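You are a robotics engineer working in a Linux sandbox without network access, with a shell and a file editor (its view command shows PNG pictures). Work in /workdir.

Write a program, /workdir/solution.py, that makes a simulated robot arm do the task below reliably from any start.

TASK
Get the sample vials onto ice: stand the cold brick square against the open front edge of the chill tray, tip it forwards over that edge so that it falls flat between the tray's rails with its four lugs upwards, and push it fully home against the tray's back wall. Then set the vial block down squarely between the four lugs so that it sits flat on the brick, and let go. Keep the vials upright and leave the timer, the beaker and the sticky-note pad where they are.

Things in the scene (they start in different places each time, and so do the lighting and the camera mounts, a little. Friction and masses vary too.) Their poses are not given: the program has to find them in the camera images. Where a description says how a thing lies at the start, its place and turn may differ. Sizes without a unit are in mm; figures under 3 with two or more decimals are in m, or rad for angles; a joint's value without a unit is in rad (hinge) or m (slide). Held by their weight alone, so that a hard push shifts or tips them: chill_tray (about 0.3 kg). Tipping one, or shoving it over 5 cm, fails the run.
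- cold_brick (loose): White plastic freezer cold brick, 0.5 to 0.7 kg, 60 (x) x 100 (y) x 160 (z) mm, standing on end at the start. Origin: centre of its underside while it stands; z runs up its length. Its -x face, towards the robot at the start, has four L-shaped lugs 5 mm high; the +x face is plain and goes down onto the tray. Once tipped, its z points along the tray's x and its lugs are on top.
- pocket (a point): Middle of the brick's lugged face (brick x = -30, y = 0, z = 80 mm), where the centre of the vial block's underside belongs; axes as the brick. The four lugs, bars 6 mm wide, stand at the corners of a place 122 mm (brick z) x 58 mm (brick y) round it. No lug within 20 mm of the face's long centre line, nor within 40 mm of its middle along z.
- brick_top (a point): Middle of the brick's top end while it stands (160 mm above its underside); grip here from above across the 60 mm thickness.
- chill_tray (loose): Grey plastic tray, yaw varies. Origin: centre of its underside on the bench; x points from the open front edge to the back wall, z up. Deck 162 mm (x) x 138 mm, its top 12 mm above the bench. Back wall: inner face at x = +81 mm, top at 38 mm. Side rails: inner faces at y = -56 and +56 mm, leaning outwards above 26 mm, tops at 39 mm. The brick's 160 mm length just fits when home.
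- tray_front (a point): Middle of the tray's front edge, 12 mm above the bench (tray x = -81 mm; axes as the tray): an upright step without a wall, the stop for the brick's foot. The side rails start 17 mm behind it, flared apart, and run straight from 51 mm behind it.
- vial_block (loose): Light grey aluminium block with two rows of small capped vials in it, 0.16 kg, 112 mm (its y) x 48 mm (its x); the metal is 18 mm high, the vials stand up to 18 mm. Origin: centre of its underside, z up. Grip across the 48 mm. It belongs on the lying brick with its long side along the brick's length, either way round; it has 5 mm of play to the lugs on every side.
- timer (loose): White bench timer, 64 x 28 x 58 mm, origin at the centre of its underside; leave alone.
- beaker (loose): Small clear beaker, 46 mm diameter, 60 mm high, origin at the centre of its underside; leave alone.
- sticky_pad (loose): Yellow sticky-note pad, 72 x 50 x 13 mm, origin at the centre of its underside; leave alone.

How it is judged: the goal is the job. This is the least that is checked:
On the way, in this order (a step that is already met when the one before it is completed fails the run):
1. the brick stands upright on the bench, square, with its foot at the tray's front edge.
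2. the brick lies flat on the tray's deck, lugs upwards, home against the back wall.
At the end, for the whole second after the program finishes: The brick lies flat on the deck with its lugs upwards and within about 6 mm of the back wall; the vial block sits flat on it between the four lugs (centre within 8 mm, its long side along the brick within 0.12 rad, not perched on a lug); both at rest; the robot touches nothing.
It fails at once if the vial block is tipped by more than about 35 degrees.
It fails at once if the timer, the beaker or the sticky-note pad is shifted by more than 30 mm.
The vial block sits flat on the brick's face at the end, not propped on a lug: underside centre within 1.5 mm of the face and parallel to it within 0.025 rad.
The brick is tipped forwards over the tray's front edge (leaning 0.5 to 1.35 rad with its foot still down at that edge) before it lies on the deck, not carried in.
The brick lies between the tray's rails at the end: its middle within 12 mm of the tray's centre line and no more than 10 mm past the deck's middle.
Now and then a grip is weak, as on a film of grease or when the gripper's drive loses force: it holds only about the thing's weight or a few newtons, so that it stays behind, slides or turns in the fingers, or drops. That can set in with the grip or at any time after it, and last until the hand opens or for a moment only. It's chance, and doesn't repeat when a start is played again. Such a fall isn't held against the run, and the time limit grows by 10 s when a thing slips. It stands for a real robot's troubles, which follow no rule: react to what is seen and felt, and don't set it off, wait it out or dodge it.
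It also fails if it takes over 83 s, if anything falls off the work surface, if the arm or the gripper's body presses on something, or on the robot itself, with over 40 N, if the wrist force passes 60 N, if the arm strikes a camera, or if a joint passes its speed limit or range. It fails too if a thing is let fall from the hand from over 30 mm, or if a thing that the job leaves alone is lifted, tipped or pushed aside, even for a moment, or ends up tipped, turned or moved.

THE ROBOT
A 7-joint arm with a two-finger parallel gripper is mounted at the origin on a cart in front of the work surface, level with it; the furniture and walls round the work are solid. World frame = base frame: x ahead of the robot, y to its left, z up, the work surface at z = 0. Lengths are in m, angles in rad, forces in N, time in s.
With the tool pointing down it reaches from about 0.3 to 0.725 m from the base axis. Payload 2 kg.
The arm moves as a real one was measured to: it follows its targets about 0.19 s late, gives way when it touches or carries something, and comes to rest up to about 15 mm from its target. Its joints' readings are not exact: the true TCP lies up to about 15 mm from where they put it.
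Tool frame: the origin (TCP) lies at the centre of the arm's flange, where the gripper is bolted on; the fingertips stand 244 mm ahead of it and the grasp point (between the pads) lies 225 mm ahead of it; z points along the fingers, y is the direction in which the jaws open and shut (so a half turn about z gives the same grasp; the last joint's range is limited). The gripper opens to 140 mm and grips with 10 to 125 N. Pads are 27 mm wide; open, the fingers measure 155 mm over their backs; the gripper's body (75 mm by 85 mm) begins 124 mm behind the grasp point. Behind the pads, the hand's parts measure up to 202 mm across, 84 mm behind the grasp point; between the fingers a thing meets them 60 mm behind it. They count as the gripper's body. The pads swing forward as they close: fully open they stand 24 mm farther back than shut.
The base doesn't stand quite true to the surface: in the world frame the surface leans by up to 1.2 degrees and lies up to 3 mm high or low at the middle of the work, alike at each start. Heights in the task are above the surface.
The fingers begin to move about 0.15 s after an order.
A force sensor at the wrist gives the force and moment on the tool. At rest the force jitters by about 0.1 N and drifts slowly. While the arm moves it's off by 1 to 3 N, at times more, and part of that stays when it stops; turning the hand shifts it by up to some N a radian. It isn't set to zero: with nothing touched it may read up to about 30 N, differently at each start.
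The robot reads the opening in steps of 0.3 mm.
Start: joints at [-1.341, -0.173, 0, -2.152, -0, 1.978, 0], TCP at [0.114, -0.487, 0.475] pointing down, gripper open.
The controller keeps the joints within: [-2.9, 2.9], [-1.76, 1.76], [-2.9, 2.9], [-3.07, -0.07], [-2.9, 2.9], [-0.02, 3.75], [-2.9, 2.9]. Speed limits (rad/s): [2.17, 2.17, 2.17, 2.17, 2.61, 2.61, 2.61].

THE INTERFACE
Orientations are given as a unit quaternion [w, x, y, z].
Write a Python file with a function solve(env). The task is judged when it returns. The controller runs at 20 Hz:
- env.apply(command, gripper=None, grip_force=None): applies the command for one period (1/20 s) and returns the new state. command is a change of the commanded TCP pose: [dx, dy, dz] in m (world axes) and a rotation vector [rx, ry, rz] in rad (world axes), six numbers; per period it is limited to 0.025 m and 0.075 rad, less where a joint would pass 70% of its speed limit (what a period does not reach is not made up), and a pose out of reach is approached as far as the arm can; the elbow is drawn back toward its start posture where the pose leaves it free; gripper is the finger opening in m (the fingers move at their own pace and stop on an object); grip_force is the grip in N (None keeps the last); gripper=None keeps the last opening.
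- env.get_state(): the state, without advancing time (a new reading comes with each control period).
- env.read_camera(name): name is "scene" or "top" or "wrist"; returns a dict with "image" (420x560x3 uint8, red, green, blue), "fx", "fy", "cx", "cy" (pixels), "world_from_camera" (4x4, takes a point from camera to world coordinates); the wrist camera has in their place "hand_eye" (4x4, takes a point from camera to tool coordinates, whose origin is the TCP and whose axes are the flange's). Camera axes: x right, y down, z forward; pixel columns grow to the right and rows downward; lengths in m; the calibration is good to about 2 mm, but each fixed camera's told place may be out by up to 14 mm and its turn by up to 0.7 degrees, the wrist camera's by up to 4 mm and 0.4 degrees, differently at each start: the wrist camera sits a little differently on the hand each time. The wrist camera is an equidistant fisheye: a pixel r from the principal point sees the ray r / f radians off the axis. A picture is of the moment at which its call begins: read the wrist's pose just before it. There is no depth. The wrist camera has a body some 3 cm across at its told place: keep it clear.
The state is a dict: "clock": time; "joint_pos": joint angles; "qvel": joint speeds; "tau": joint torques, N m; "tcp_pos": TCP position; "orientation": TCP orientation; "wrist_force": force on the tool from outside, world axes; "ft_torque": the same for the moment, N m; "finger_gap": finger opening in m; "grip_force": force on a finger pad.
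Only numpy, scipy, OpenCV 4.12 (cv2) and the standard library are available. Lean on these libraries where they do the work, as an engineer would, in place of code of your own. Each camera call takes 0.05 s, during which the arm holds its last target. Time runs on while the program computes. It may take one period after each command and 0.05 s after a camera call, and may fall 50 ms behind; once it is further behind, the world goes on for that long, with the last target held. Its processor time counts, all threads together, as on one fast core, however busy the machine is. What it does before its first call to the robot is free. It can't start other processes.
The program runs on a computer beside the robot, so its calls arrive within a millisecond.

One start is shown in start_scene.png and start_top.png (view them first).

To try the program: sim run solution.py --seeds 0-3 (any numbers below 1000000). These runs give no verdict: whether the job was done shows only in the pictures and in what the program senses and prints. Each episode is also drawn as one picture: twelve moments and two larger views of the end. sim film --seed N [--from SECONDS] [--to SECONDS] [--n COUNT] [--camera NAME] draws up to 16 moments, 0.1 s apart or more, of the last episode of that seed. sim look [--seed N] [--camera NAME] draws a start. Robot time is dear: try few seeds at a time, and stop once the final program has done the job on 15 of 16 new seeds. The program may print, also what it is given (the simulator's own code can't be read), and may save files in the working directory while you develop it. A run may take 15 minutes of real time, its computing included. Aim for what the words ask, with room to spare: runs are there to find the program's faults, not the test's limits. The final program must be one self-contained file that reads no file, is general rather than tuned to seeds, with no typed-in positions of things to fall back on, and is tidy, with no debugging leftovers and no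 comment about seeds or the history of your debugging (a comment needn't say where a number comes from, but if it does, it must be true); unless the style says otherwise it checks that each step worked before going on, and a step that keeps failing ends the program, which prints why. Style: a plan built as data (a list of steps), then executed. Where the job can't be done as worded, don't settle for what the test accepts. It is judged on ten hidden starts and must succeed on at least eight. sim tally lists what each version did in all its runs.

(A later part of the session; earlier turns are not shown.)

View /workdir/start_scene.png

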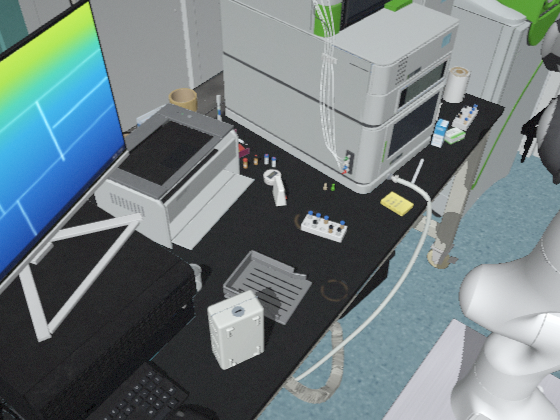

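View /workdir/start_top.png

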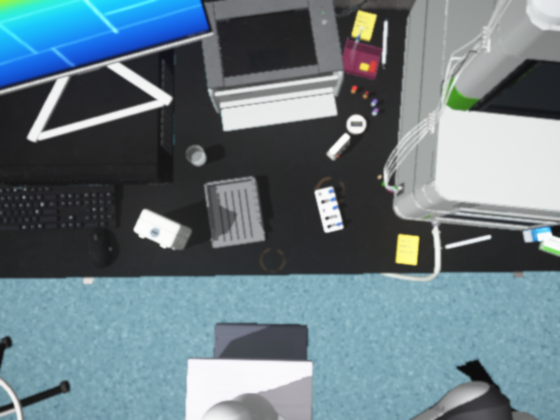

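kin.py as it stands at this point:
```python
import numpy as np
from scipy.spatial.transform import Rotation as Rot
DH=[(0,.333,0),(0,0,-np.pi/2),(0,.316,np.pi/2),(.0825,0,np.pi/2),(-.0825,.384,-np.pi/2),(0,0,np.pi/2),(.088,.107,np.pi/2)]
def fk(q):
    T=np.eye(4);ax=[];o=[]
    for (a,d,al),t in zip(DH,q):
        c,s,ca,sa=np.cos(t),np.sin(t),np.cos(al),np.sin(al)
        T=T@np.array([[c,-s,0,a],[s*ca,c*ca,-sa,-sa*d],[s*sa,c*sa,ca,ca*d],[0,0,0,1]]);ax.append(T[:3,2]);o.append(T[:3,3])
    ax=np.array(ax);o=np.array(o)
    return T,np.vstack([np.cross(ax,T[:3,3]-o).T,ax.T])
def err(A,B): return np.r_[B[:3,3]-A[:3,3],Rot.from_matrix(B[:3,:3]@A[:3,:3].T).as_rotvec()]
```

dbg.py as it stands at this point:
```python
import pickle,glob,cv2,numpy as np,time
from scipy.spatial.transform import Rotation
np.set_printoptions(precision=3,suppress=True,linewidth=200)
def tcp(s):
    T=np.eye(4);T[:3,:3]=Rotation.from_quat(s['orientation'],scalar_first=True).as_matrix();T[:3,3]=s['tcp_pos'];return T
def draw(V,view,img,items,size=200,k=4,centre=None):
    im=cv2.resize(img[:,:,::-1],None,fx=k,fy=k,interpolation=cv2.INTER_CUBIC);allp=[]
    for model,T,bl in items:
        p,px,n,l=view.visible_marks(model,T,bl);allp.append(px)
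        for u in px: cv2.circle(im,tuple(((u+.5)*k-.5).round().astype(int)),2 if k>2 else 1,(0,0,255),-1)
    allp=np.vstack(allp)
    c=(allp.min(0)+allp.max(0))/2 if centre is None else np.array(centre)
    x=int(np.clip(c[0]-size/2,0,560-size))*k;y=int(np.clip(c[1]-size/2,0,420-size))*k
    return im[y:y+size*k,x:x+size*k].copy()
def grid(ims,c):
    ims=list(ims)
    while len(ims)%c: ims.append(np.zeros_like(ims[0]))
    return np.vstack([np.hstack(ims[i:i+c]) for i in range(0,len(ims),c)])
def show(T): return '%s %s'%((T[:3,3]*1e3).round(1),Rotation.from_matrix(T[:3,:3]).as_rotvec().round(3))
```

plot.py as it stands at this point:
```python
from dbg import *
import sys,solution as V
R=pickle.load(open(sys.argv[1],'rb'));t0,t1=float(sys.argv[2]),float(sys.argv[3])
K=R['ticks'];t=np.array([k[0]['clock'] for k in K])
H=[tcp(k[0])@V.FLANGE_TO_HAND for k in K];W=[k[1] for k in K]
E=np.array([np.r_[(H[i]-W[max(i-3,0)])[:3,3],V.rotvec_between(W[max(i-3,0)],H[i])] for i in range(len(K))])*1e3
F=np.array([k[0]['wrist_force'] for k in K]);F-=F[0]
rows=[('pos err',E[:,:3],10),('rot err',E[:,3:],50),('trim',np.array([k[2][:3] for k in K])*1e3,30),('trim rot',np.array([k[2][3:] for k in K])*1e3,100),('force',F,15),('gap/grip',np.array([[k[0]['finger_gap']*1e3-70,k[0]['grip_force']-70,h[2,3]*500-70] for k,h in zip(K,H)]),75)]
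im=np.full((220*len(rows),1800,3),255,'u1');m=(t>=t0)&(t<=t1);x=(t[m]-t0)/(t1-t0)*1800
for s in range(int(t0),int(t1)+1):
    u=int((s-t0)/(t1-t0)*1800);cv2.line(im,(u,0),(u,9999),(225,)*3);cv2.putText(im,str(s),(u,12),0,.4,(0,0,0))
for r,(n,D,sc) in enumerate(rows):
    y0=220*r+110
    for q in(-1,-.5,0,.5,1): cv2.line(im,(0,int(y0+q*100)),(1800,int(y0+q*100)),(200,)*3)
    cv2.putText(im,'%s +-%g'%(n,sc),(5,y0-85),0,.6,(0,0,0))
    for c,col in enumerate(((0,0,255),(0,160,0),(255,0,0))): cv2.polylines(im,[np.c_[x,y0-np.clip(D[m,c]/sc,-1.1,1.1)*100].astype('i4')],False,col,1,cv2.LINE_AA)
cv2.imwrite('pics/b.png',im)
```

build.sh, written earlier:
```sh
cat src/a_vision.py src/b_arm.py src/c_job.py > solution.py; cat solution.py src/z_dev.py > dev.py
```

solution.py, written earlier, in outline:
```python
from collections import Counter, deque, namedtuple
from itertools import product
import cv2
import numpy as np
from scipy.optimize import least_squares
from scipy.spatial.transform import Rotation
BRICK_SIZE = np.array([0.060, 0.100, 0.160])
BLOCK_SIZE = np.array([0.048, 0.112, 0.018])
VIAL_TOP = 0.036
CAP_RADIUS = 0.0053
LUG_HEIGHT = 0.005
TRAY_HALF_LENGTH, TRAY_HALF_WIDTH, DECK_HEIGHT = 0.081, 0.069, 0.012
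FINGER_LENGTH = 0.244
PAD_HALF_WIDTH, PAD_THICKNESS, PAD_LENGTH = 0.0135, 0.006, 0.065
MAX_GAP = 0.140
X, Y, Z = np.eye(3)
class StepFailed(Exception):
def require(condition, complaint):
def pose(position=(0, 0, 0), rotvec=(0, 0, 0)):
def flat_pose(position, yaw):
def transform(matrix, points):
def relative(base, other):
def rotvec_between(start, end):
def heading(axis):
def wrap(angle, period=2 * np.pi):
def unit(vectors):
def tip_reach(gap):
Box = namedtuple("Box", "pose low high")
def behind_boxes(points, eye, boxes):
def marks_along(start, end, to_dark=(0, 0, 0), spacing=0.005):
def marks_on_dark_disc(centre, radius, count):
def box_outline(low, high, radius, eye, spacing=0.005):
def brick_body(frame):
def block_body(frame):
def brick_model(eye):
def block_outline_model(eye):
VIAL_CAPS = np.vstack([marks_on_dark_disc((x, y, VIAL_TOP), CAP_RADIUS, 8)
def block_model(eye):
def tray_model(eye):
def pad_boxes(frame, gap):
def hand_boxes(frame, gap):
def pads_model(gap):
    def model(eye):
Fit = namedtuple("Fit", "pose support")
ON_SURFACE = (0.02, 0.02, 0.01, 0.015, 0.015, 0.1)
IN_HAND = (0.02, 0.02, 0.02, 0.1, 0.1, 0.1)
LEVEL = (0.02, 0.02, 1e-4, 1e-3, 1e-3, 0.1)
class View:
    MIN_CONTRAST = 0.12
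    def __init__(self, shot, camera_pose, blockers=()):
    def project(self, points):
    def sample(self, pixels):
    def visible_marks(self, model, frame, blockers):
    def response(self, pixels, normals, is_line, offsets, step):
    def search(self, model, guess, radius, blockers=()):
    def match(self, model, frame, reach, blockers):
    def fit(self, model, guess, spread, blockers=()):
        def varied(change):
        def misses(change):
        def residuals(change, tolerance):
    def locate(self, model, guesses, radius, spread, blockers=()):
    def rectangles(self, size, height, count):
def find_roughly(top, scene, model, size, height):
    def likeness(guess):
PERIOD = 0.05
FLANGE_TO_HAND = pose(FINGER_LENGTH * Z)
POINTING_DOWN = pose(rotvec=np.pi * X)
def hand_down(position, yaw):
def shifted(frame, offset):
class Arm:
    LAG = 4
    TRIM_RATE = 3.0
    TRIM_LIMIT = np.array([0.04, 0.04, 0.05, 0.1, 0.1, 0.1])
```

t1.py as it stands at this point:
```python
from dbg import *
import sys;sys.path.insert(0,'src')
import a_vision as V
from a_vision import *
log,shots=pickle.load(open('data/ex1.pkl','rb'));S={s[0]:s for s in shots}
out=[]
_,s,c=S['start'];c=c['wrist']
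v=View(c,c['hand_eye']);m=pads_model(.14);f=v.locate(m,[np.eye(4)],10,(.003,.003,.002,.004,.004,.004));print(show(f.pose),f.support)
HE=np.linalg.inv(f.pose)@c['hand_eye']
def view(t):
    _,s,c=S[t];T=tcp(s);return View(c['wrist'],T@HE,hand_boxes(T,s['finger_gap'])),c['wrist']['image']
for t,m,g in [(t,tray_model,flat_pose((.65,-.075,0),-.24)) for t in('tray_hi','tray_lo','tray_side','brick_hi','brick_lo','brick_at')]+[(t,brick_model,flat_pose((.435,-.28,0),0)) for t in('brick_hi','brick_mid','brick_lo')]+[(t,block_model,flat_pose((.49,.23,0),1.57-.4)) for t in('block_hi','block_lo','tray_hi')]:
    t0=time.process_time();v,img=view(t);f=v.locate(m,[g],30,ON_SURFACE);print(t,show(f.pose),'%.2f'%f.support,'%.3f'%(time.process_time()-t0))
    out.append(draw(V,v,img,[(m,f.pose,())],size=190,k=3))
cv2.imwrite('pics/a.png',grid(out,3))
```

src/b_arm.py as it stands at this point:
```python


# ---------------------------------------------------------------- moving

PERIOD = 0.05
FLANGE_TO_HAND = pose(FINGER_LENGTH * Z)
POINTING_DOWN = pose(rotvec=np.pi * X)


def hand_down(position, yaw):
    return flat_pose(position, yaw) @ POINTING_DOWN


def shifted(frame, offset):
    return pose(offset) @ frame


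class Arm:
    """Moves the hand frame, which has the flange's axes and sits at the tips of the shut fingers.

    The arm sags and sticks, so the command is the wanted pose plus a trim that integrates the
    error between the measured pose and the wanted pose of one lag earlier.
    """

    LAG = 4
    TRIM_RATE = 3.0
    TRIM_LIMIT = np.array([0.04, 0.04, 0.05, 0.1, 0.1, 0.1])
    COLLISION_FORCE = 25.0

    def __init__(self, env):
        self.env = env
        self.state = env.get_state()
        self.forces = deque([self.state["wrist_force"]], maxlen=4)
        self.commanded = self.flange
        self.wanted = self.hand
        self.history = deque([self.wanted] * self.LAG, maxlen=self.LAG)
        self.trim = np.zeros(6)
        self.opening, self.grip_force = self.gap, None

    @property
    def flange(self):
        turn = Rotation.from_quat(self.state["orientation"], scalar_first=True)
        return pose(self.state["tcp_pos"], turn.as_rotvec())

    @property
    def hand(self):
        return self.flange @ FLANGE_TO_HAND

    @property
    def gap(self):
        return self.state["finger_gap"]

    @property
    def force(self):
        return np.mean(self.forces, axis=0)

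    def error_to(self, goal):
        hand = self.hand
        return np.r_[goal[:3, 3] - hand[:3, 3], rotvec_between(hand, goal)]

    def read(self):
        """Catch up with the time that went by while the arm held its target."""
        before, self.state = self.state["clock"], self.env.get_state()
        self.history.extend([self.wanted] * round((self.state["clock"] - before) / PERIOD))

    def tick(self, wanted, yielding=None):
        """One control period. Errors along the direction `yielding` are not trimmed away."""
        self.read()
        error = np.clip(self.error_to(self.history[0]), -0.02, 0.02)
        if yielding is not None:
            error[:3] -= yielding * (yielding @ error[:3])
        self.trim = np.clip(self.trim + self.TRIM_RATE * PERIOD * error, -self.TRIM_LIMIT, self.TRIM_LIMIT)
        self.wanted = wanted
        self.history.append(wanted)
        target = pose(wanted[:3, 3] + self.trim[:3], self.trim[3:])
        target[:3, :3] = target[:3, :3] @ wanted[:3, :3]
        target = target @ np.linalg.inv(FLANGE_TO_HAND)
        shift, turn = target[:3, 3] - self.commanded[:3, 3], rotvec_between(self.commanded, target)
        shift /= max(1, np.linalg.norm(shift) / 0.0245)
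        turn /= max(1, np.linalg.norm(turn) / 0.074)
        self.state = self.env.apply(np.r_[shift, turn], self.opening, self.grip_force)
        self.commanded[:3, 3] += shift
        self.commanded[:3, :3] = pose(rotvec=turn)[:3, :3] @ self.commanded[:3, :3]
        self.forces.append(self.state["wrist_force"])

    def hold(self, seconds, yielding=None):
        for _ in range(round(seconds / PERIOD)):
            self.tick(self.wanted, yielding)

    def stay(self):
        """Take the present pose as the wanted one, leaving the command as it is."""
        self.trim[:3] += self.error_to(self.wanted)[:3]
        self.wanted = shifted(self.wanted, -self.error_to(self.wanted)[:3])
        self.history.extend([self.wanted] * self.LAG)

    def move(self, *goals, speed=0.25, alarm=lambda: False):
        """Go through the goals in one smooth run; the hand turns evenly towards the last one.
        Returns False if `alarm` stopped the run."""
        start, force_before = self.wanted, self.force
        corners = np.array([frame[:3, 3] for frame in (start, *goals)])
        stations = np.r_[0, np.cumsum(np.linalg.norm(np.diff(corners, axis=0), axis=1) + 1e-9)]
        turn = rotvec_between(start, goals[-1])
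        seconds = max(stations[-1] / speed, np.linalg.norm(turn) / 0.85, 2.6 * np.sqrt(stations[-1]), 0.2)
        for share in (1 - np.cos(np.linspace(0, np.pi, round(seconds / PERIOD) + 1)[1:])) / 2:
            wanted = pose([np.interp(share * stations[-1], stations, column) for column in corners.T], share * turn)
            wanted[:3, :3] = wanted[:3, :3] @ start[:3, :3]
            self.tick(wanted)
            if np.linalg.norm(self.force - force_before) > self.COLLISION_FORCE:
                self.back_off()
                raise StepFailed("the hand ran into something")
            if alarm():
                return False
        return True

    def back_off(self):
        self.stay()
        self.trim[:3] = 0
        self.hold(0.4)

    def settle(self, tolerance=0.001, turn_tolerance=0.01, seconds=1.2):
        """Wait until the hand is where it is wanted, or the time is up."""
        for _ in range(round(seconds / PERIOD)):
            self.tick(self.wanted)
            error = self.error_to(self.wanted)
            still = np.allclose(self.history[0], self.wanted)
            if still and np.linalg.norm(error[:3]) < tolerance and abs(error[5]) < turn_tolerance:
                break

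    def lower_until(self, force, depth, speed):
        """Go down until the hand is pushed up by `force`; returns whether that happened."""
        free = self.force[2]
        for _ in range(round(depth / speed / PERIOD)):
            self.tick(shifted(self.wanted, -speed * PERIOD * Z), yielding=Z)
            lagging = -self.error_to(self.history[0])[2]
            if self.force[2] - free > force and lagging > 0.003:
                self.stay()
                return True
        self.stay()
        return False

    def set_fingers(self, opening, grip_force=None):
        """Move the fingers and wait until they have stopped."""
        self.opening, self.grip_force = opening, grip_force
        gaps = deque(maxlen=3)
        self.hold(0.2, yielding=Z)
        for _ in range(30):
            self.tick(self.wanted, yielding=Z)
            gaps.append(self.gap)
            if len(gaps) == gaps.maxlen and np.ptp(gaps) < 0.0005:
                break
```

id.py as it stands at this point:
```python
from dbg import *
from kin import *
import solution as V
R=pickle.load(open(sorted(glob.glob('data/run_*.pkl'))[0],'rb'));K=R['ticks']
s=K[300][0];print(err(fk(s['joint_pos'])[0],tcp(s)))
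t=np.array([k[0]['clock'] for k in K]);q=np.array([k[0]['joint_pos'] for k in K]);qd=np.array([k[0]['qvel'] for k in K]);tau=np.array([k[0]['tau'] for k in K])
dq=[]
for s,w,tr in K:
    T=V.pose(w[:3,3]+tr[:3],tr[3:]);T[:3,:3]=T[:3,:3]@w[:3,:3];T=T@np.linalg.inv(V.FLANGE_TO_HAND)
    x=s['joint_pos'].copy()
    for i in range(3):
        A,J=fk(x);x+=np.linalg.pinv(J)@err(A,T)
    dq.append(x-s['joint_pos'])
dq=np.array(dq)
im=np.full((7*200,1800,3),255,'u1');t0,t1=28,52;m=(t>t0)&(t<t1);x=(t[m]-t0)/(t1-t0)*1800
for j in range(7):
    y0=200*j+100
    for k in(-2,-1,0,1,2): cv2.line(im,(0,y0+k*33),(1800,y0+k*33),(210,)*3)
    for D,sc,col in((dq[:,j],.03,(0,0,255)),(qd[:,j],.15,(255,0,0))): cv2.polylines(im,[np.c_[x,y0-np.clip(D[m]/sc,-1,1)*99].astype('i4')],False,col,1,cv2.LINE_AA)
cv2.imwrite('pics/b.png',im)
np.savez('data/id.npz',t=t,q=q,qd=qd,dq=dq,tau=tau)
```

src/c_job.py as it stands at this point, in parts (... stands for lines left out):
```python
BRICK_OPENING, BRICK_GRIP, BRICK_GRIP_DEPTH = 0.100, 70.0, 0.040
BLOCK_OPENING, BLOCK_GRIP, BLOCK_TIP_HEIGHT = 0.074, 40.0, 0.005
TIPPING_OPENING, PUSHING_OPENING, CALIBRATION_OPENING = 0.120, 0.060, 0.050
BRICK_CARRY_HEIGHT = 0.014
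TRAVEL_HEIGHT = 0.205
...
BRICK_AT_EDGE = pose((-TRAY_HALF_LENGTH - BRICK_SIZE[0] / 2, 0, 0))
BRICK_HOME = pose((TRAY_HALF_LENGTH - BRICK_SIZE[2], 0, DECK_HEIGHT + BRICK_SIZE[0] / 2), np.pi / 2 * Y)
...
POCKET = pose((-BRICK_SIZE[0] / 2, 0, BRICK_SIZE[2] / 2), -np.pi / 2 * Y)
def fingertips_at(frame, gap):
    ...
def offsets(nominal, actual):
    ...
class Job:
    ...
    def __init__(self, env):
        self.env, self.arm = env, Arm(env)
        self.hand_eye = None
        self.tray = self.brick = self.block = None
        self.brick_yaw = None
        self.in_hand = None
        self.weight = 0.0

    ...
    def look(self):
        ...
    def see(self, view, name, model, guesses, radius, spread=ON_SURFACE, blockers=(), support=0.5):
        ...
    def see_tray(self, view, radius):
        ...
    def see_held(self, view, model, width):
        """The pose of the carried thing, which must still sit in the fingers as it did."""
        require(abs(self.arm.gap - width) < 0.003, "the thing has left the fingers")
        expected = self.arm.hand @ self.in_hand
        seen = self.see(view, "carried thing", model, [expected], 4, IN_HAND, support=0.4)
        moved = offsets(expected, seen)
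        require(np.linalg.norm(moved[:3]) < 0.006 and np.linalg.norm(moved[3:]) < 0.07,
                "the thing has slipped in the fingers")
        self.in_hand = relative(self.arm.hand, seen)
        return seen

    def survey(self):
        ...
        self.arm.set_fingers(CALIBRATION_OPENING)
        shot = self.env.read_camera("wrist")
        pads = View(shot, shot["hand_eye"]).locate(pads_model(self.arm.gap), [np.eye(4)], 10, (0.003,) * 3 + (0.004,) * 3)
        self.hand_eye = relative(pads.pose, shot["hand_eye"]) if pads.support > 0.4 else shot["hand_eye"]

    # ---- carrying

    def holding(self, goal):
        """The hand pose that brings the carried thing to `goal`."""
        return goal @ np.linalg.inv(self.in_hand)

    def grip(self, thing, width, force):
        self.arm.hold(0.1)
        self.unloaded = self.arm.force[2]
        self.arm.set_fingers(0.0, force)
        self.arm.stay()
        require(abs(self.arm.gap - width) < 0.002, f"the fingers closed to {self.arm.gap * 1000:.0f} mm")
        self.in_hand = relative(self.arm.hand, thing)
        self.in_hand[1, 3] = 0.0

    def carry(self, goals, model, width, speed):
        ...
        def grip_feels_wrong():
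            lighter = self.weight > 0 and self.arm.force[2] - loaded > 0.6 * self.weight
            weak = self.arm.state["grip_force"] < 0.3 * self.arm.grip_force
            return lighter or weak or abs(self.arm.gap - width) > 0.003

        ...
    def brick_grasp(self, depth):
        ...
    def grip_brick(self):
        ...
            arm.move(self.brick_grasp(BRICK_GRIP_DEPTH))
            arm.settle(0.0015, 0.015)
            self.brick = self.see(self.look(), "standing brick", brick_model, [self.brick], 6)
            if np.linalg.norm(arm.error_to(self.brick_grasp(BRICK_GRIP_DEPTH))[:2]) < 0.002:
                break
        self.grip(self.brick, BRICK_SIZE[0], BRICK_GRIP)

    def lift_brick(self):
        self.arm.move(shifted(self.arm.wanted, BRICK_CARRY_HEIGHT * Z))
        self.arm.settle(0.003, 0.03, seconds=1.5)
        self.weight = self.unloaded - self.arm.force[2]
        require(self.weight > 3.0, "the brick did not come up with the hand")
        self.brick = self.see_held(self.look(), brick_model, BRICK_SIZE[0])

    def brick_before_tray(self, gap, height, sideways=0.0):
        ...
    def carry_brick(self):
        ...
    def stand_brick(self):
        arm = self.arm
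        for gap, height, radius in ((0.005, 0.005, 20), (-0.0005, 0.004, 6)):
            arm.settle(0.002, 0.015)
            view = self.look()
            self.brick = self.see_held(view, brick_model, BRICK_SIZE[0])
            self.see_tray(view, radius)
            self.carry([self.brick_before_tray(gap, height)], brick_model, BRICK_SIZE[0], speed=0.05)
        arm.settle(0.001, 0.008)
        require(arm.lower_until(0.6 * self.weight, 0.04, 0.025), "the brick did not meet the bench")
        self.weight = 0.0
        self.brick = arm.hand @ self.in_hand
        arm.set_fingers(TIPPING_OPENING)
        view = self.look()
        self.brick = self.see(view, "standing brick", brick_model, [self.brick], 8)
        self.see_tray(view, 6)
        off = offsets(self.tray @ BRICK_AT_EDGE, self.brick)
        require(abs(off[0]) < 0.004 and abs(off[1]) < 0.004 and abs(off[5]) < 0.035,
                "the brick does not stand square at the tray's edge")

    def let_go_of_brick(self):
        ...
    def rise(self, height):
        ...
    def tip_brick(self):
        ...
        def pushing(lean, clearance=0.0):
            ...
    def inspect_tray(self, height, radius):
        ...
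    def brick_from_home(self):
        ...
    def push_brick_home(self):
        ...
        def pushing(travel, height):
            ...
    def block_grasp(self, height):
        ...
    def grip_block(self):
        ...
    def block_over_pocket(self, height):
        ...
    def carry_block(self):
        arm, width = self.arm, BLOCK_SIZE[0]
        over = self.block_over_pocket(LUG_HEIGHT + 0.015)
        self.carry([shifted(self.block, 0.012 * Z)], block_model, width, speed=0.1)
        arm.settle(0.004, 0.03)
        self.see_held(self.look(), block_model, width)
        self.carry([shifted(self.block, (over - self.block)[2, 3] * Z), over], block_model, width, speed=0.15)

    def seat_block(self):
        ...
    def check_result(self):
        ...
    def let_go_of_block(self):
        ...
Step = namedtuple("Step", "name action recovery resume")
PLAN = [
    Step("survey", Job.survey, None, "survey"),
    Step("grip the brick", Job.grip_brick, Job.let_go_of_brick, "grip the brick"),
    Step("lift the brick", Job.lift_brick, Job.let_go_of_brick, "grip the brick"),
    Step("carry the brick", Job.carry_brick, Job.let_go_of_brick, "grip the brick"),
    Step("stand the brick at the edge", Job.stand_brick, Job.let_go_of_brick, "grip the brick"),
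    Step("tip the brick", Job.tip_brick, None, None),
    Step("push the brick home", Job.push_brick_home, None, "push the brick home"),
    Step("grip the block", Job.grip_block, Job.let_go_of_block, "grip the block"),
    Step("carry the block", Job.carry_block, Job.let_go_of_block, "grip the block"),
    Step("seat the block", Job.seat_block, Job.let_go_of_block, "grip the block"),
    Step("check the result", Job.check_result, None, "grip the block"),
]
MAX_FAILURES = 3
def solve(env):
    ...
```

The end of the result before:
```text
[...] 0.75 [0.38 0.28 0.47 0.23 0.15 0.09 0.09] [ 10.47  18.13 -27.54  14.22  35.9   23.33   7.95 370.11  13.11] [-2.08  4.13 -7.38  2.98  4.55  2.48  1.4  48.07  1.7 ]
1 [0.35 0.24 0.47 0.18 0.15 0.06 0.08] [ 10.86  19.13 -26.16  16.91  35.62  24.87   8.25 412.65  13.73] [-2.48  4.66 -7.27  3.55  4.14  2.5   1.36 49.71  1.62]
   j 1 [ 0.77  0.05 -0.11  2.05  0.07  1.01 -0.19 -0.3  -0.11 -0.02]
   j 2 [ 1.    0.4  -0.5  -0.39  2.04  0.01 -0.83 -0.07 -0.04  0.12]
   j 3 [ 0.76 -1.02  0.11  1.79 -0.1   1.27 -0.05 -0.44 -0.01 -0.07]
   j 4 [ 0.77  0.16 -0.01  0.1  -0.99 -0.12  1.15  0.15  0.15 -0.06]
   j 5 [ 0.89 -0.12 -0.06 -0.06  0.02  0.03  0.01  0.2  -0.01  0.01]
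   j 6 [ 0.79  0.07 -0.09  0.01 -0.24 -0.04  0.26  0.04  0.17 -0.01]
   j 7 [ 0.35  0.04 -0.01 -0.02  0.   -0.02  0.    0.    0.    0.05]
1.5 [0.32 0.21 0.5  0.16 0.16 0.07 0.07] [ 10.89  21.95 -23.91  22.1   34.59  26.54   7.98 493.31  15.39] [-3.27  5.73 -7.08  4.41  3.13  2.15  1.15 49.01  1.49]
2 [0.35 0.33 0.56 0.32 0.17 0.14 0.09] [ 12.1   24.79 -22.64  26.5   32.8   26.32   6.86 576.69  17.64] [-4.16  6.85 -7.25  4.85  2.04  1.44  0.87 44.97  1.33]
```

```bash
cd /workdir; cat > surro.py <<'E'
from kin import *
Q0=np.array([-1.341,-.173,0,-2.152,0,1.978,0])
MS=[4.97,.65,3.23,3.59,1.23,1.67,.74+1.3];CM=[(0,0,-.05),(0,-.03,0),(.028,.039,-.067),(-.053,.104,.027),(-.012,.041,-.038),(.06,-.014,-.01),(0,0,.03)]
KQ=np.array([40,30,50,25,35,25,10.]);DQ=np.array([4,6,5,5,3,2,1.]);KX=np.array([400]*3+[15.]*3);DX=np.array([37]*3+[2.]*3)
TC=np.array([.8,1,.8,.8,.9,.8,.35])
def mass(q):
    T=np.eye(4);ax=[];o=[];M=np.eye(7)*.1
    for l,((a,d,al),t) in enumerate(zip(DH,q)):
        c,s,ca,sa=np.cos(t),np.sin(t),np.cos(al),np.sin(al)
        T=T@np.array([[c,-s,0,a],[s*ca,c*ca,-sa,-sa*d],[s*sa,c*sa,ca,ca*d],[0,0,0,1]]);ax.append(T[:3,2]);o.append(T[:3,3])
        Jv=np.cross(ax,T[:3,:3]@CM[l]+T[:3,3]-np.array(o)).T;Jw=np.array(ax).T
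        M[:l+1,:l+1]+=MS[l]*Jv.T@Jv+(.02 if l<5 else .003)*Jw.T@Jw
    return M
class Env:
    def __init__(s,fr=1,ks=1):
        s.q=Q0.copy();s.qd=np.zeros(7);s.qc=Q0.copy();s.t=0;s.hist=[Q0.copy()]*3;s.tc=TC*fr;s.load=0;s.log=[];s.ks=ks
    def get_state(s):
        T,_=fk(s.q);return dict(clock=s.t,joint_pos=s.q.copy(),qvel=s.qd.copy(),tcp_pos=T[:3,3],orientation=Rot.from_matrix(T[:3,:3]).as_quat(scalar_first=True),wrist_force=np.array([0,0,-s.load]),finger_gap=.1,grip_force=0)
    def apply(s,c,g=None,f=None):
        T,J=fk(s.qc);G=T.copy();G[:3,3]+=c[:3];G[:3,:3]=Rot.from_rotvec(c[3:]).as_matrix()@T[:3,:3]
        x=s.qc+.04*(np.eye(7)-np.linalg.pinv(J)@J)@((Q0-s.qc)*[0,0,1,0,0,0,0])*2
        for i in range(3): A,J=fk(x);x=x+np.linalg.pinv(J)@err(A,G)
        s.qc=x;s.hist=s.hist[1:]+[x]
        J=fk(s.q)[1];M=mass(s.q);K=s.ks*(np.diag(KQ)+J.T*KX@J);D=np.diag(DQ)+J.T*DX@J;dt=.005;A=M+dt*D
        for i in range(10):
            qc=s.hist[0]+(s.hist[1]-s.hist[0])*(i+1)/10
            b=M@s.qd+dt*(K@(qc-s.q)-J[2]*s.load);v=s.qd.copy()
            for it in range(4):
                for j in range(7):
                    r=b[j]-A[j]@v+A[j,j]*v[j];v[j]=np.sign(r)*max(abs(r)-dt*s.tc[j],0)/A[j,j]
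            s.qd=v;s.q=s.q+dt*v
        s.t+=.05;st=s.get_state();s.log.append(st);return st
if __name__=='__main__':
    import pickle
    log,_=pickle.load(open('data/ex1.pkl','rb'));e=Env();p=log[0][0]['tcp_pos'];R=Rot.from_quat(log[0][0]['orientation'],scalar_first=True).as_matrix();E=[]
    for s,pp,RR in log[:440]:
        st=e.apply(np.r_[pp-p,Rot.from_matrix(RR@R.T).as_rotvec()]);p,R=pp,RR;E.append(st['tcp_pos']-s['tcp_pos'])
    print((np.array(E)[::20]*1e3).round(1))
E
python3 surro.py
python3 - <<'E'
s=open('src/b_arm.py').read()
a=s.index('class Arm:');b=s.index('    @property\n    def flange')
s=s[:a]+'''def jacobian(joints):
    """Flange velocity per joint velocity, from the arm's Denavit-Hartenberg table."""
    frames, frame = [], np.eye(4)
    for (offset, length, twist), angle in zip(LINKS, joints):
        frame = frame @ pose(offset * X, twist * np.pi / 2 * X) @ flat_pose(length * Z, angle)
        frames.append(frame)
    axes, origins = np.array(frames)[:, :3, 2], np.array(frames)[:, :3, 3]
    return np.c_[np.cross(axes, frame[:3, 3] - origins), axes].T


def pose_error(start, end):
    return np.r_[end[:3, 3] - start[:3, 3], rotvec_between(start, end)]


def displaced(frame, change):
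    moved = pose(frame[:3, 3] + change[:3], change[3:])
    moved[:3, :3] = moved[:3, :3] @ frame[:3, :3]
    return moved


class Arm:
    """Moves the hand frame, which has the flange's axes and sits at the tips of the shut fingers.

    The arm is a soft spring with sticky joints. The command is therefore the wanted pose plus
    the stretch that bears the load and overcomes the joints' friction, plus a slow trim.
    """

    LAG = 4
    COLLISION_FORCE = 25.0
    P = dict(k=3.0, v0=0.01, ff=0.9, ki=1.0, cap=0.003, acc=3.6, sm=0.6)

    def __init__(self, env):
        self.env = env
        self.state = env.get_state()
        self.forces = deque([self.state["wrist_force"]], maxlen=4)
        self.commanded = self.flange
        self.wanted = self.hand
        self.history = deque([self.wanted] * self.LAG, maxlen=self.LAG)
        self.trim, self.drive = np.zeros(6), np.zeros(7)
        self.load = 0.0
        self.opening, self.grip_force = self.gap, None

'''+s[b:]
s=s.replace('POINTING_DOWN = pose(rotvec=np.pi * X)\n','''POINTING_DOWN = pose(rotvec=np.pi * X)
LINKS = ((0, 0.333, 0), (0, 0, -1), (0, 0.316, 1), (0.0825, 0, 1), (-0.0825, 0.384, -1), (0, 0, 1), (0.088, 0.107, 1))
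JOINT_STIFFNESS = np.diag([40, 30, 50, 25, 35, 25, 10])
FLANGE_STIFFNESS = np.diag([400, 400, 400, 15, 15, 15])
JOINT_FRICTION = np.array([0.8, 1.0, 0.8, 0.8, 0.9, 0.8, 0.35])
''')
a=s.index('    def error_to');b=s.index('    def read')
s=s[:a]+'''    def error_to(self, goal):
        return pose_error(self.hand, goal)

'''+s[b:]
a=s.index('    def tick');b=s.index('        shift /= max')
s=s[:a]+'''    def tick(self, wanted, yielding=False):
        """One control period. While `yielding`, errors in height are left alone."""
        self.read()
        P = self.P
        to_flange = np.linalg.inv(FLANGE_TO_HAND)
        error = pose_error(self.flange, self.history[0] @ to_flange)
        velocity = pose_error(self.wanted @ to_flange, wanted @ to_flange) / PERIOD
        if yielding:
            error[2] = 0.0
        if np.allclose(self.history[0], wanted):
            self.trim += P['ki'] * PERIOD * np.clip(error, -P['cap'], P['cap'])
        self.wanted = wanted
        self.history.append(wanted)

        jac = jacobian(self.state["joint_pos"])
        urge = np.tanh(np.linalg.pinv(jac) @ (velocity + P['k'] * error) / P['v0'])
        self.drive += P['sm'] * (urge - self.drive)
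        torques = P['ff'] * JOINT_FRICTION * self.drive + self.load * jac[2]
        stretch = jac @ np.linalg.solve(JOINT_STIFFNESS + jac.T @ FLANGE_STIFFNESS @ jac, torques)
        shift, turn = np.split(pose_error(self.commanded, displaced(wanted @ to_flange, stretch + self.trim)), 2)
'''+s[b:]
s=s.replace('''        self.commanded[:3, 3] += shift
        self.commanded[:3, :3] = pose(rotvec=turn)[:3, :3] @ self.commanded[:3, :3]
''','''        self.commanded = displaced(self.commanded, np.r_[shift, turn])
''').replace('yielding=None','yielding=False').replace('yielding=Z','yielding=True').replace('2.6 * np.sqrt',"self.P['acc'] * np.sqrt")
open('src/b_arm.py','w').write(s)
E
sh build.sh
cat > tune.py <<'E'
import os;os.environ['OMP_NUM_THREADS']='1';os.environ['OPENBLAS_NUM_THREADS']='1'
from surro import *
import solution as V,sys
from multiprocessing import Pool
def trial(a):
    P,fr=a;e=Env(fr);A=V.Arm(e);A.P={**V.Arm.P,**P};res=[]
    for p,yaw,sp in [((.45,-.25,.2),-1.5,.3),((.452,-.253,.12),-1.52,.25),((.453,-.251,.134),-1.51,.25),((.52,-.05,.13),-1.8,.11),((.535,-.052,.123),-1.78,.05),((.539,-.053,.122),-1.79,.05),((.62,-.05,.13),-.2,.25),((.52,-.04,.03),-.2,.25),((.5,.2,.07),-.4,.25),((.503,.197,.005),-.41,.25),((.501,.199,.006),-.41,.25)]:
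        G=V.hand_down(p,yaw);S=A.wanted;n0=len(e.log);A.move(G,speed=sp);E=[]
        for i in range(30): A.tick(G);E.append(A.error_to(G))
        E=np.array(E);n=np.linalg.norm(E[:,:3],axis=1);u=V.unit((G-S)[:3,3])
        H=np.array([s['tcp_pos']+Rot.from_quat(s['orientation'],scalar_first=True).apply([0,0,.244]) for s in e.log[n0:]])-G[:3,3]
        res.append([(H@u).max(),np.linalg.norm(H-np.outer(H@u,u),axis=1).max(),n[8],n[16],n[20:].max(),abs(E[16,5]),np.linalg.norm(E[16,3:5])])
    return np.array(res)*1e3
if __name__=='__main__':
    np.set_printoptions(precision=1,suppress=True,linewidth=200)
    Ps=eval(sys.argv[1]);rng=np.random.default_rng(0);frs=[.7,1,1.35,rng.uniform(.7,1.3,7)]
    print('overshoot, offpath, err@.4, err@.8, max err late, yaw@.8, tilt@.8')
    with Pool(4) as p:
        for P in Ps:
            r=p.map(trial,[(P,f) for f in frs]);print(P,'\n  mean',np.mean(r,(0,1)),'max',np.max(r,(0,1)),'e.8 by fr',np.mean(r,1)[:,3])
E
python3 tune.py "[dict(ff=0,ki=0),{},dict(ff=.7),dict(ff=1.1),dict(v0=.02),dict(v0=.04),dict(v0=.005),dict(sm=1),dict(ki=2.5),dict(ki=0)]"
```

```text
[[-0.1  0.  -1.2]
 [-0.6  9.9 -1.2]
 [-1.5 12.9 -0.4]
 [ 0.6  3.9 -2.7]
 [-2.1  1.4  0. ]
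 [-1.9  1.7 -1.7]
 [-1.9  0.6  1.3]
 [-1.4 -5.3  3.9]
 [-1.  -1.  -0.3]
 [-1.1 -0.  -1.2]
 [-1.1 -0.  -0.6]
 [-1.1 -0.1 -0.7]
 [-1.1 -0.  -0.7]
 [-1.2 -0.  -0.7]
 [-5.2  2.   2.1]
 [-2.6  0.3  1.1]
 [-2.8 -1.8  2.4]
 [-2.8 -0.6  1. ]
 [-3.6 -0.9  1. ]
 [-2.9  0.4  0.6]
 [-2.4  0.3  0.3]
 [-2.3  0.4 -0.9]]
overshoot, offpath, err@.4, err@.8, max err late, yaw@.8, tilt@.8
{'ff': 0, 'ki': 0} 
  mean [-0.4  6.6  5.5  5.5  5.5  8.4 19.1] max [ 5.  13.1 12.2 12.6 12.7 22.  30.7] e.8 by fr [3.3 5.2 7.8 5.7]
{} 
  mean [1.6 2.8 1.9 1.4 1.5 2.4 4.2] max [ 4.8  7.1  4.7  4.1  3.9  9.4 11.9] e.8 by fr [0.7 1.2 1.9 1.9]
{'ff': 0.7} 
  mean [1.3 3.3 2.3 1.9 1.8 3.4 6.2] max [ 4.1  8.6  5.8  5.2  4.7 14.3 17. ] e.8 by fr [1.  1.6 2.5 2.4]
{'ff': 1.1} 
  mean [2.  2.7 1.7 1.1 1.4 1.5 2.7] max [5.3 6.2 3.5 2.9 3.  5.1 8.4] e.8 by fr [0.6 1.1 1.6 1.4]
{'v0': 0.02} 
  mean [1.5 3.1 2.2 2.  1.9 3.  5.5] max [ 4.6  7.5  4.5  4.6  3.9 11.3 13.8] e.8 by fr [1.2 1.9 2.2 2.5]
{'v0': 0.04} 
  mean [1.3 3.6 2.5 2.4 2.3 4.2 7.6] max [ 4.   8.4  5.7  5.5  5.2 14.7 19.4] e.8 by fr [1.9 2.  2.8 2.7]
{'v0': 0.005} 
  mean [1.7 2.9 2.  1.3 1.7 1.9 3.5] max [ 5.1  7.1  4.   3.5  3.3  7.4 11.6] e.8 by fr [1.1 0.9 1.8 1.5]
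{'sm': 1} 
  mean [1.4 2.8 1.7 1.5 1.5 2.3 4.3] max [ 4.6  7.   4.3  3.8  3.6 10.2 11.5] e.8 by fr [0.8 1.3 1.8 1.9]
{'ki': 2.5} 
  mean [2.  3.  2.1 1.5 1.4 2.5 4. ] max [ 6.2  7.1  6.   4.2  3.7  9.5 13.4] e.8 by fr [0.9 1.2 1.9 1.8]
{'ki': 0} 
  mean [1.4 2.8 1.7 1.5 1.6 2.3 4.6] max [ 4.8  7.1  3.8  4.   4.1  9.7 10.6] e.8 by fr [0.7 1.2 2.4 1.8]
```

```bash
cd /workdir; python3 tune.py "[dict(ff=1.25),dict(ff=1.4),dict(ff=1.25,ki=2),dict(ff=1.25,k=5,ki=1.5),dict(ff=1.25,k=5,v0=.02,ki=1.5),dict(ff=1.4,k=5,v0=.02,ki=1.5,sm=1),dict(ff=1.2,k=5,ki=1.5,sm=1),dict(ff=1.2,k=5,ki=1.5,sm=1,acc=4.5),dict(ff=1.2,k=8,v0=.02,ki=1.5,sm=1)]"
```

```text
overshoot, offpath, err@.4, err@.8, max err late, yaw@.8, tilt@.8
{'ff': 1.25} 
  mean [2.2 2.6 1.7 1.1 1.5 1.6 2.3] max [5.8 5.5 4.1 3.1 3.5 4.3 5.7] e.8 by fr [1.4 0.9 1.3 1. ]
{'ff': 1.4} 
  mean [2.6 3.1 2.  1.2 2.  1.7 2.9] max [5.5 6.7 4.6 2.7 4.5 4.2 8.7] e.8 by fr [1.7 0.9 1.3 0.9]
{'ff': 1.25, 'ki': 2} 
  mean [2.3 2.8 1.8 1.2 1.6 1.8 2.4] max [5.8 5.  4.2 3.4 4.1 4.6 6. ] e.8 by fr [1.5 1.1 1.2 1.1]
{'ff': 1.25, 'k': 5, 'ki': 1.5} 
  mean [2.1 3.2 2.1 1.4 2.3 1.8 2.6] max [5.7 6.8 5.3 4.1 5.4 4.8 8.1] e.8 by fr [2.1 1.2 1.2 1.3]
{'ff': 1.25, 'k': 5, 'v0': 0.02, 'ki': 1.5} 
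  mean [1.7 2.7 1.5 1.1 1.4 1.5 2.3] max [4.2 5.5 3.3 2.6 2.8 5.5 6.6] e.8 by fr [1.  1.  1.3 1.1]
{'ff': 1.4, 'k': 5, 'v0': 0.02, 'ki': 1.5, 'sm': 1} 
  mean [1.6 2.9 1.3 1.3 1.3 2.  2.7] max [5.3 5.3 2.8 3.1 3.3 4.9 6. ] e.8 by fr [1.8 0.9 1.3 1.2]
{'ff': 1.2, 'k': 5, 'ki': 1.5, 'sm': 1} 
  mean [1.8 2.9 1.4 1.6 1.9 2.  2.6] max [4.7 5.3 3.2 4.9 4.8 5.7 7.6] e.8 by fr [2.1 1.3 1.4 1.4]
{'ff': 1.2, 'k': 5, 'ki': 1.5, 'sm': 1, 'acc': 4.5} 
  mean [1.6 2.7 1.4 1.6 1.9 2.2 2.8] max [5.5 4.9 3.6 3.9 5.5 5.9 7.3] e.8 by fr [2.3 1.3 1.4 1.5]
{'ff': 1.2, 'k': 8, 'v0': 0.02, 'ki': 1.5, 'sm': 1} 
  mean [1.4 2.7 1.3 1.3 1.6 1.8 2.4] max [3.9 5.6 2.9 3.  3.6 4.8 6.4] e.8 by fr [1.6 1.  1.3 1.1]
```

```bash
cd /workdir; python3 - <<'E'
from dbg import *
import solution as V
R=pickle.load(open(sorted(glob.glob('data/run_*.pkl'))[0],'rb'))
for s,w,tr in R['ticks']:
    if 32.4<s['clock']<33.1 or 39.4<s['clock']<40.1: print('%.2f'%s['clock'],((tcp(s)@V.pose(V.tip_reach(s['finger_gap'])*V.Z))[:3,3]*1e3).round(1),s['wrist_force'].round(1))
E
python3 - <<'E'
s=open('src/b_arm.py').read()
s=s.replace("""    LAG = 4
    COLLISION_FORCE = 25.0
    P = dict(k=3.0, v0=0.01, ff=0.9, ki=1.0, cap=0.003, acc=3.6, sm=0.6)
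""","""    LAG = 4
    ERROR_GAIN, TRIM_GAIN, TRIM_LIMIT = 5.0, 1.5, 0.012
    CREEP_SPEED = 0.02
    COLLISION_FORCE = 25.0
""").replace("self.trim, self.drive = np.zeros(6), np.zeros(7)","self.trim = np.zeros(6)").replace("        P = self.P\n","")
s=s.replace("""            self.trim += P['ki'] * PERIOD * np.clip(error, -P['cap'], P['cap'])
""","""            self.trim += self.TRIM_GAIN * PERIOD * np.clip(error, -0.003, 0.003)
            self.trim = np.clip(self.trim, -self.TRIM_LIMIT, self.TRIM_LIMIT)
        else:
            self.trim *= 1 - PERIOD
""").replace("P['k']","self.ERROR_GAIN").replace("P['v0']","self.CREEP_SPEED").replace("        self.drive += P['sm'] * (urge - self.drive)\n","").replace("P['ff'] * JOINT_FRICTION * self.drive","1.2 * JOINT_FRICTION * urge").replace("self.P['acc']","3.6")
a=s.index('    def stay');b=s.index('    def move')
s=s[:a]+'''    def stay(self):
        """Stop pressing: take the present place as the wanted one."""
        self.wanted = shifted(self.wanted, -self.error_to(self.wanted)[:3])
        self.history.extend([self.wanted] * self.LAG)

'''+s[b:]
a=s.index('    def back_off');b=s.index('    def settle')
s=s[:a]+s[b:]
s=s.replace("self.back_off()","self.stay()")
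s=s.replace("""                self.stay()
                return True
        self.stay()
        return False
""","""                self.load = 0.0
                self.stay()
                return True
        self.stay()
        return False
""")
open('src/b_arm.py','w').write(s)
s=open('src/c_job.py').read()
s=s.replace("require(abs(self.arm.gap - width) < 0.002, f","require(self.fingers_on(width), f")
s=s.replace("require(abs(self.arm.gap - width) < 0.003, \"the","require(self.fingers_on(width), \"the")
s=s.replace("abs(self.arm.gap - width) > 0.003","not self.fingers_on(width)")
s=s.replace("    def holding(self","""    def fingers_on(self, width):
        \"\"\"Whether the gap matches the width, allowing for the give of the pads.\"\"\"
        return -0.005 < self.arm.gap - width < 0.001

    def holding(self""")
s=s.replace("    def lift_brick(self):\n","    def lift_brick(self):\n        self.arm.load = 5.9\n").replace('''come up with the hand")
''','''come up with the hand")
        self.arm.load = self.weight
''').replace("        over = self.block_over_pocket(LUG","        arm.load = 1.6\n        over = self.block_over_pocket(LUG")
s=s.replace("self.weight = 0.0\n        held","self.weight = arm.load = 0.0\n        held")
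open('src/c_job.py','w').write(s)
E
sh build.sh; sim run dev.py --seeds 4; f=$(ls -t data/run*.pkl|head -1); cat ${f%pkl}txt; python3 plot.py $f 0 50
```

View /workdir/pics/b.png

```text
32.41 [483.1 217.1  30.2] [  4.2  14.1 -23.5]
32.46 [483.1 219.1  22.8] [  3.4  14.  -22.4]
32.51 [483.2 220.7  15.9] [  5.   14.4 -24.3]
32.56 [483.3 221.7   9.6] [  4.2  13.9 -24. ]
32.61 [483.5 222.2   4.5] [  4.1  12.6 -23.8]
32.66 [484.1 222.8   2.9] [  3.7  13.1 -23. ]
32.71 [485.8 223.5   3.7] [  5.   13.8 -22.6]
32.76 [486.8 223.4   3.4] [  4.5  13.6 -22.3]
32.81 [487.4 222.9   2.7] [  4.3  13.3 -23.1]
32.86 [488.  223.3   2.8] [  3.5  13.6 -23.4]
32.91 [488.6 223.1   2.7] [  4.1  13.5 -23.6]
32.96 [489.  223.2   2.8] [  4.1  13.4 -23.8]
33.01 [489.6 222.8   2.9] [  3.7  13.3 -23.5]
33.06 [490.5 222.3   3.1] [  4.1  13.6 -23.4]
39.41 [481.9 217.   27.5] [  4.2  12.4 -23.2]
39.46 [482.5 216.9  20. ] [  2.9  14.1 -23.2]
39.51 [483.  217.   13.1] [  3.6  13.5 -24.8]
39.56 [483.4 217.1   7.1] [  5.1  13.5 -24.8]
39.61 [484.  217.4   2.5] [-11.2  13.9  34.1]
39.66 [484.5 218.1   3.6] [  4.   13.6 -21.9]
39.71 [485.7 218.9   3.7] [  5.2  13.3 -23.3]
39.76 [486.4 219.3   3.1] [  4.3  13.  -23.2]
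39.81 [486.7 219.6   2.9] [  1.   11.1 -20.7]
39.86 [487.  219.7   2.9] [  3.   13.2 -21.2]
39.91 [487.  219.7   2.9] [  2.7  12.7 -21.1]
39.96 [487.  219.8   3. ] [  3.2  13.4 -22.7]
40.01 [487.5 219.9   3.2] [  4.3  13.5 -23.8]
40.06 [488.4 220.1   3.6] [  4.3  13.8 -24.1]
seed 4: ran (37.18 s, 0.23 s of it while the program computed)
  peaks (forces smoothed over 0.04 s; joint_speed as a share of its limit): {'wrist_N': 7.16, 'joint_speed': 0.5}
  printed:
    final [-0. -0.  0. -0.  0. -0.]
    Done after 35.8 s.
    data/run_216036212.pkl
     14.6   edge off [-2.9 -0.5 -2.2 -0.9  7.5  0.4]
     19.8   home off [-28.   -1.    1.8  -0.5  -3.9  -4.2]
     26.1   home off [ -0.1  -0.   -2.2  -1.  -10.4   2.2]
     35.7   pocket off [-0.2 -3.3  2.8 -6.9 -0.7  1.5]
     35.8   pocket off [-0.7 -3.6  2.  -6.7  3.  -3.6]
seed 4 drawn, picture: /workdir/pics/film_11_4.png
1 run
  0.0 survey
  0.8    model        [-2.2 -1.4 -0.8] [-1.6  0.6 -0.2] sup 0.99  d=[-2.2 -1.4 -0.8]
  0.8 grip the brick
  4.4    brick_model  [431.1 270.   -2.4] [ -7.   -4.3 -20.2] sup 0.95  d=[16.9 -6.  -2.4]
  5.9    brick_model  [430.  272.7  -2.4] [  0.8 -10.8 -17. ] sup 0.94  d=[-1.1  2.7  0. ]
  6.7    brick_model  [429.8 272.8  -2.4] [  0.7 -10.  -16.9] sup 0.94  d=[-0.2  0.1  0.1]
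  7.3   gap 58.8 inhand [  0.2   0.  116.8]
  7.3 lift the brick
  7.9    brick_model  [431.2 273.1  11. ] [  1.5  -7.4 -13.9] sup 0.96  d=[-0.9  0.4  0.4]
  7.9 carry the brick
 10.8 stand the brick at the edge
 11.4    brick_model  [402.7 -28.2   9.8] [ -7.4  -5.5 -80. ] sup 0.81  d=[ 1.  -0.1 -1.3]
 11.4    tray_model   [532.3 -41.2  -0.3] [  2.3  -0.5 -60. ] sup 0.87  d=[ 3.9 -4.2  2.1]
 12.5    brick_model  [416.3 -33.5   4. ] [ -1.    9.2 -64.8] sup 0.76  d=[-1.6 -0.  -0.1]
 12.5    tray_model   [531.8 -41.5  -0.8] [ -5.6  -5.2 -62.7] sup 0.91  d=[-0.5 -0.3 -0.6]
 14.6    brick_model  [421.6 -35.   -4.8] [-10.2  -2.2 -59. ] sup 0.68  d=[-0.2  0.4 -0. ]
 14.6    tray_model   [535.2 -41.2  -1.5] [ -9.6  -9.7 -59.4] sup 0.97  d=[ 3.4  0.3 -0.7]
 14.6   edge off [-2.9 -0.5 -2.2 -0.9  7.5  0.4]
 14.6 tip the brick
 19.9    brick_model  [435.  -38.9  39.4] [  39.5 1552.4  -53.1] sup 0.70  d=[-6.  -3.6 -0.1]
 19.9    tray_model   [542.3 -44.4  -2.5] [ -8.1 -14.1 -54.9] sup 0.97  d=[ 7.1 -3.2 -1. ]
 19.8   home off [-28.   -1.    1.8  -0.5  -3.9  -4.2]
 19.8 push the brick home
 26.1    brick_model  [465.7 -40.1  34.7] [  35.1 1542.9  -48.9] sup 0.97  d=[ 2.8  0.4 -5.1]
 26.1    tray_model   [545.  -44.5  -2.9] [ -7.5 -17.1 -55.9] sup 1.00  d=[ 2.7 -0.1 -0.4]
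 26.1   home off [ -0.1  -0.   -2.2  -1.  -10.4   2.2]
 26.1 grip the block
 28.1    block_model  [ 515.4 -214.7   -5.1] [ -15.8   -6.7 1443.4] sup 0.79  d=[ 2.4 -9.6 -2.7]
 29.4    block_model  [ 515.  -213.2   -5.1] [ -18.9   -8.4 1444.3] sup 0.71  d=[-0.4  1.5 -0. ]
 29.9   gap 46.1 inhand [-2.1  0.   4.6]
 29.9 carry the block
 30.5    block_model  [ 518.1 -213.6    6.4] [ -20.2  -14.7 1451.9] sup 0.65  d=[ 0.9 -0.1  0.6]
 33.0 seat the block
 33.2    block_model  [544.2 -42.4  88.2] [ -42.8  -28.1 1520. ] sup 0.51  d=[0.7 0.  2. ]
 33.2    brick_model  [465.7 -39.5  34.8] [  35.  1541.8  -50.1] sup 0.98  d=[0.  0.5 0.1]
 35.7   pocket off [-0.2 -3.3  2.8 -6.9 -0.7  1.5]
 35.7 check the result
 35.9    block_model  [548.5 -45.7  68.9] [ -41.4  -22.1 1511.4] sup 0.38  d=[ 0.6 -1.8 -1. ]
 35.9    brick_model  [466.1 -40.6  34.1] [  36.1 1536.2  -50.7] sup 0.94  d=[ 0.4 -1.1 -0.7]
 35.8   pocket off [-0.7 -3.6  2.  -6.7  3.  -3.6]
```

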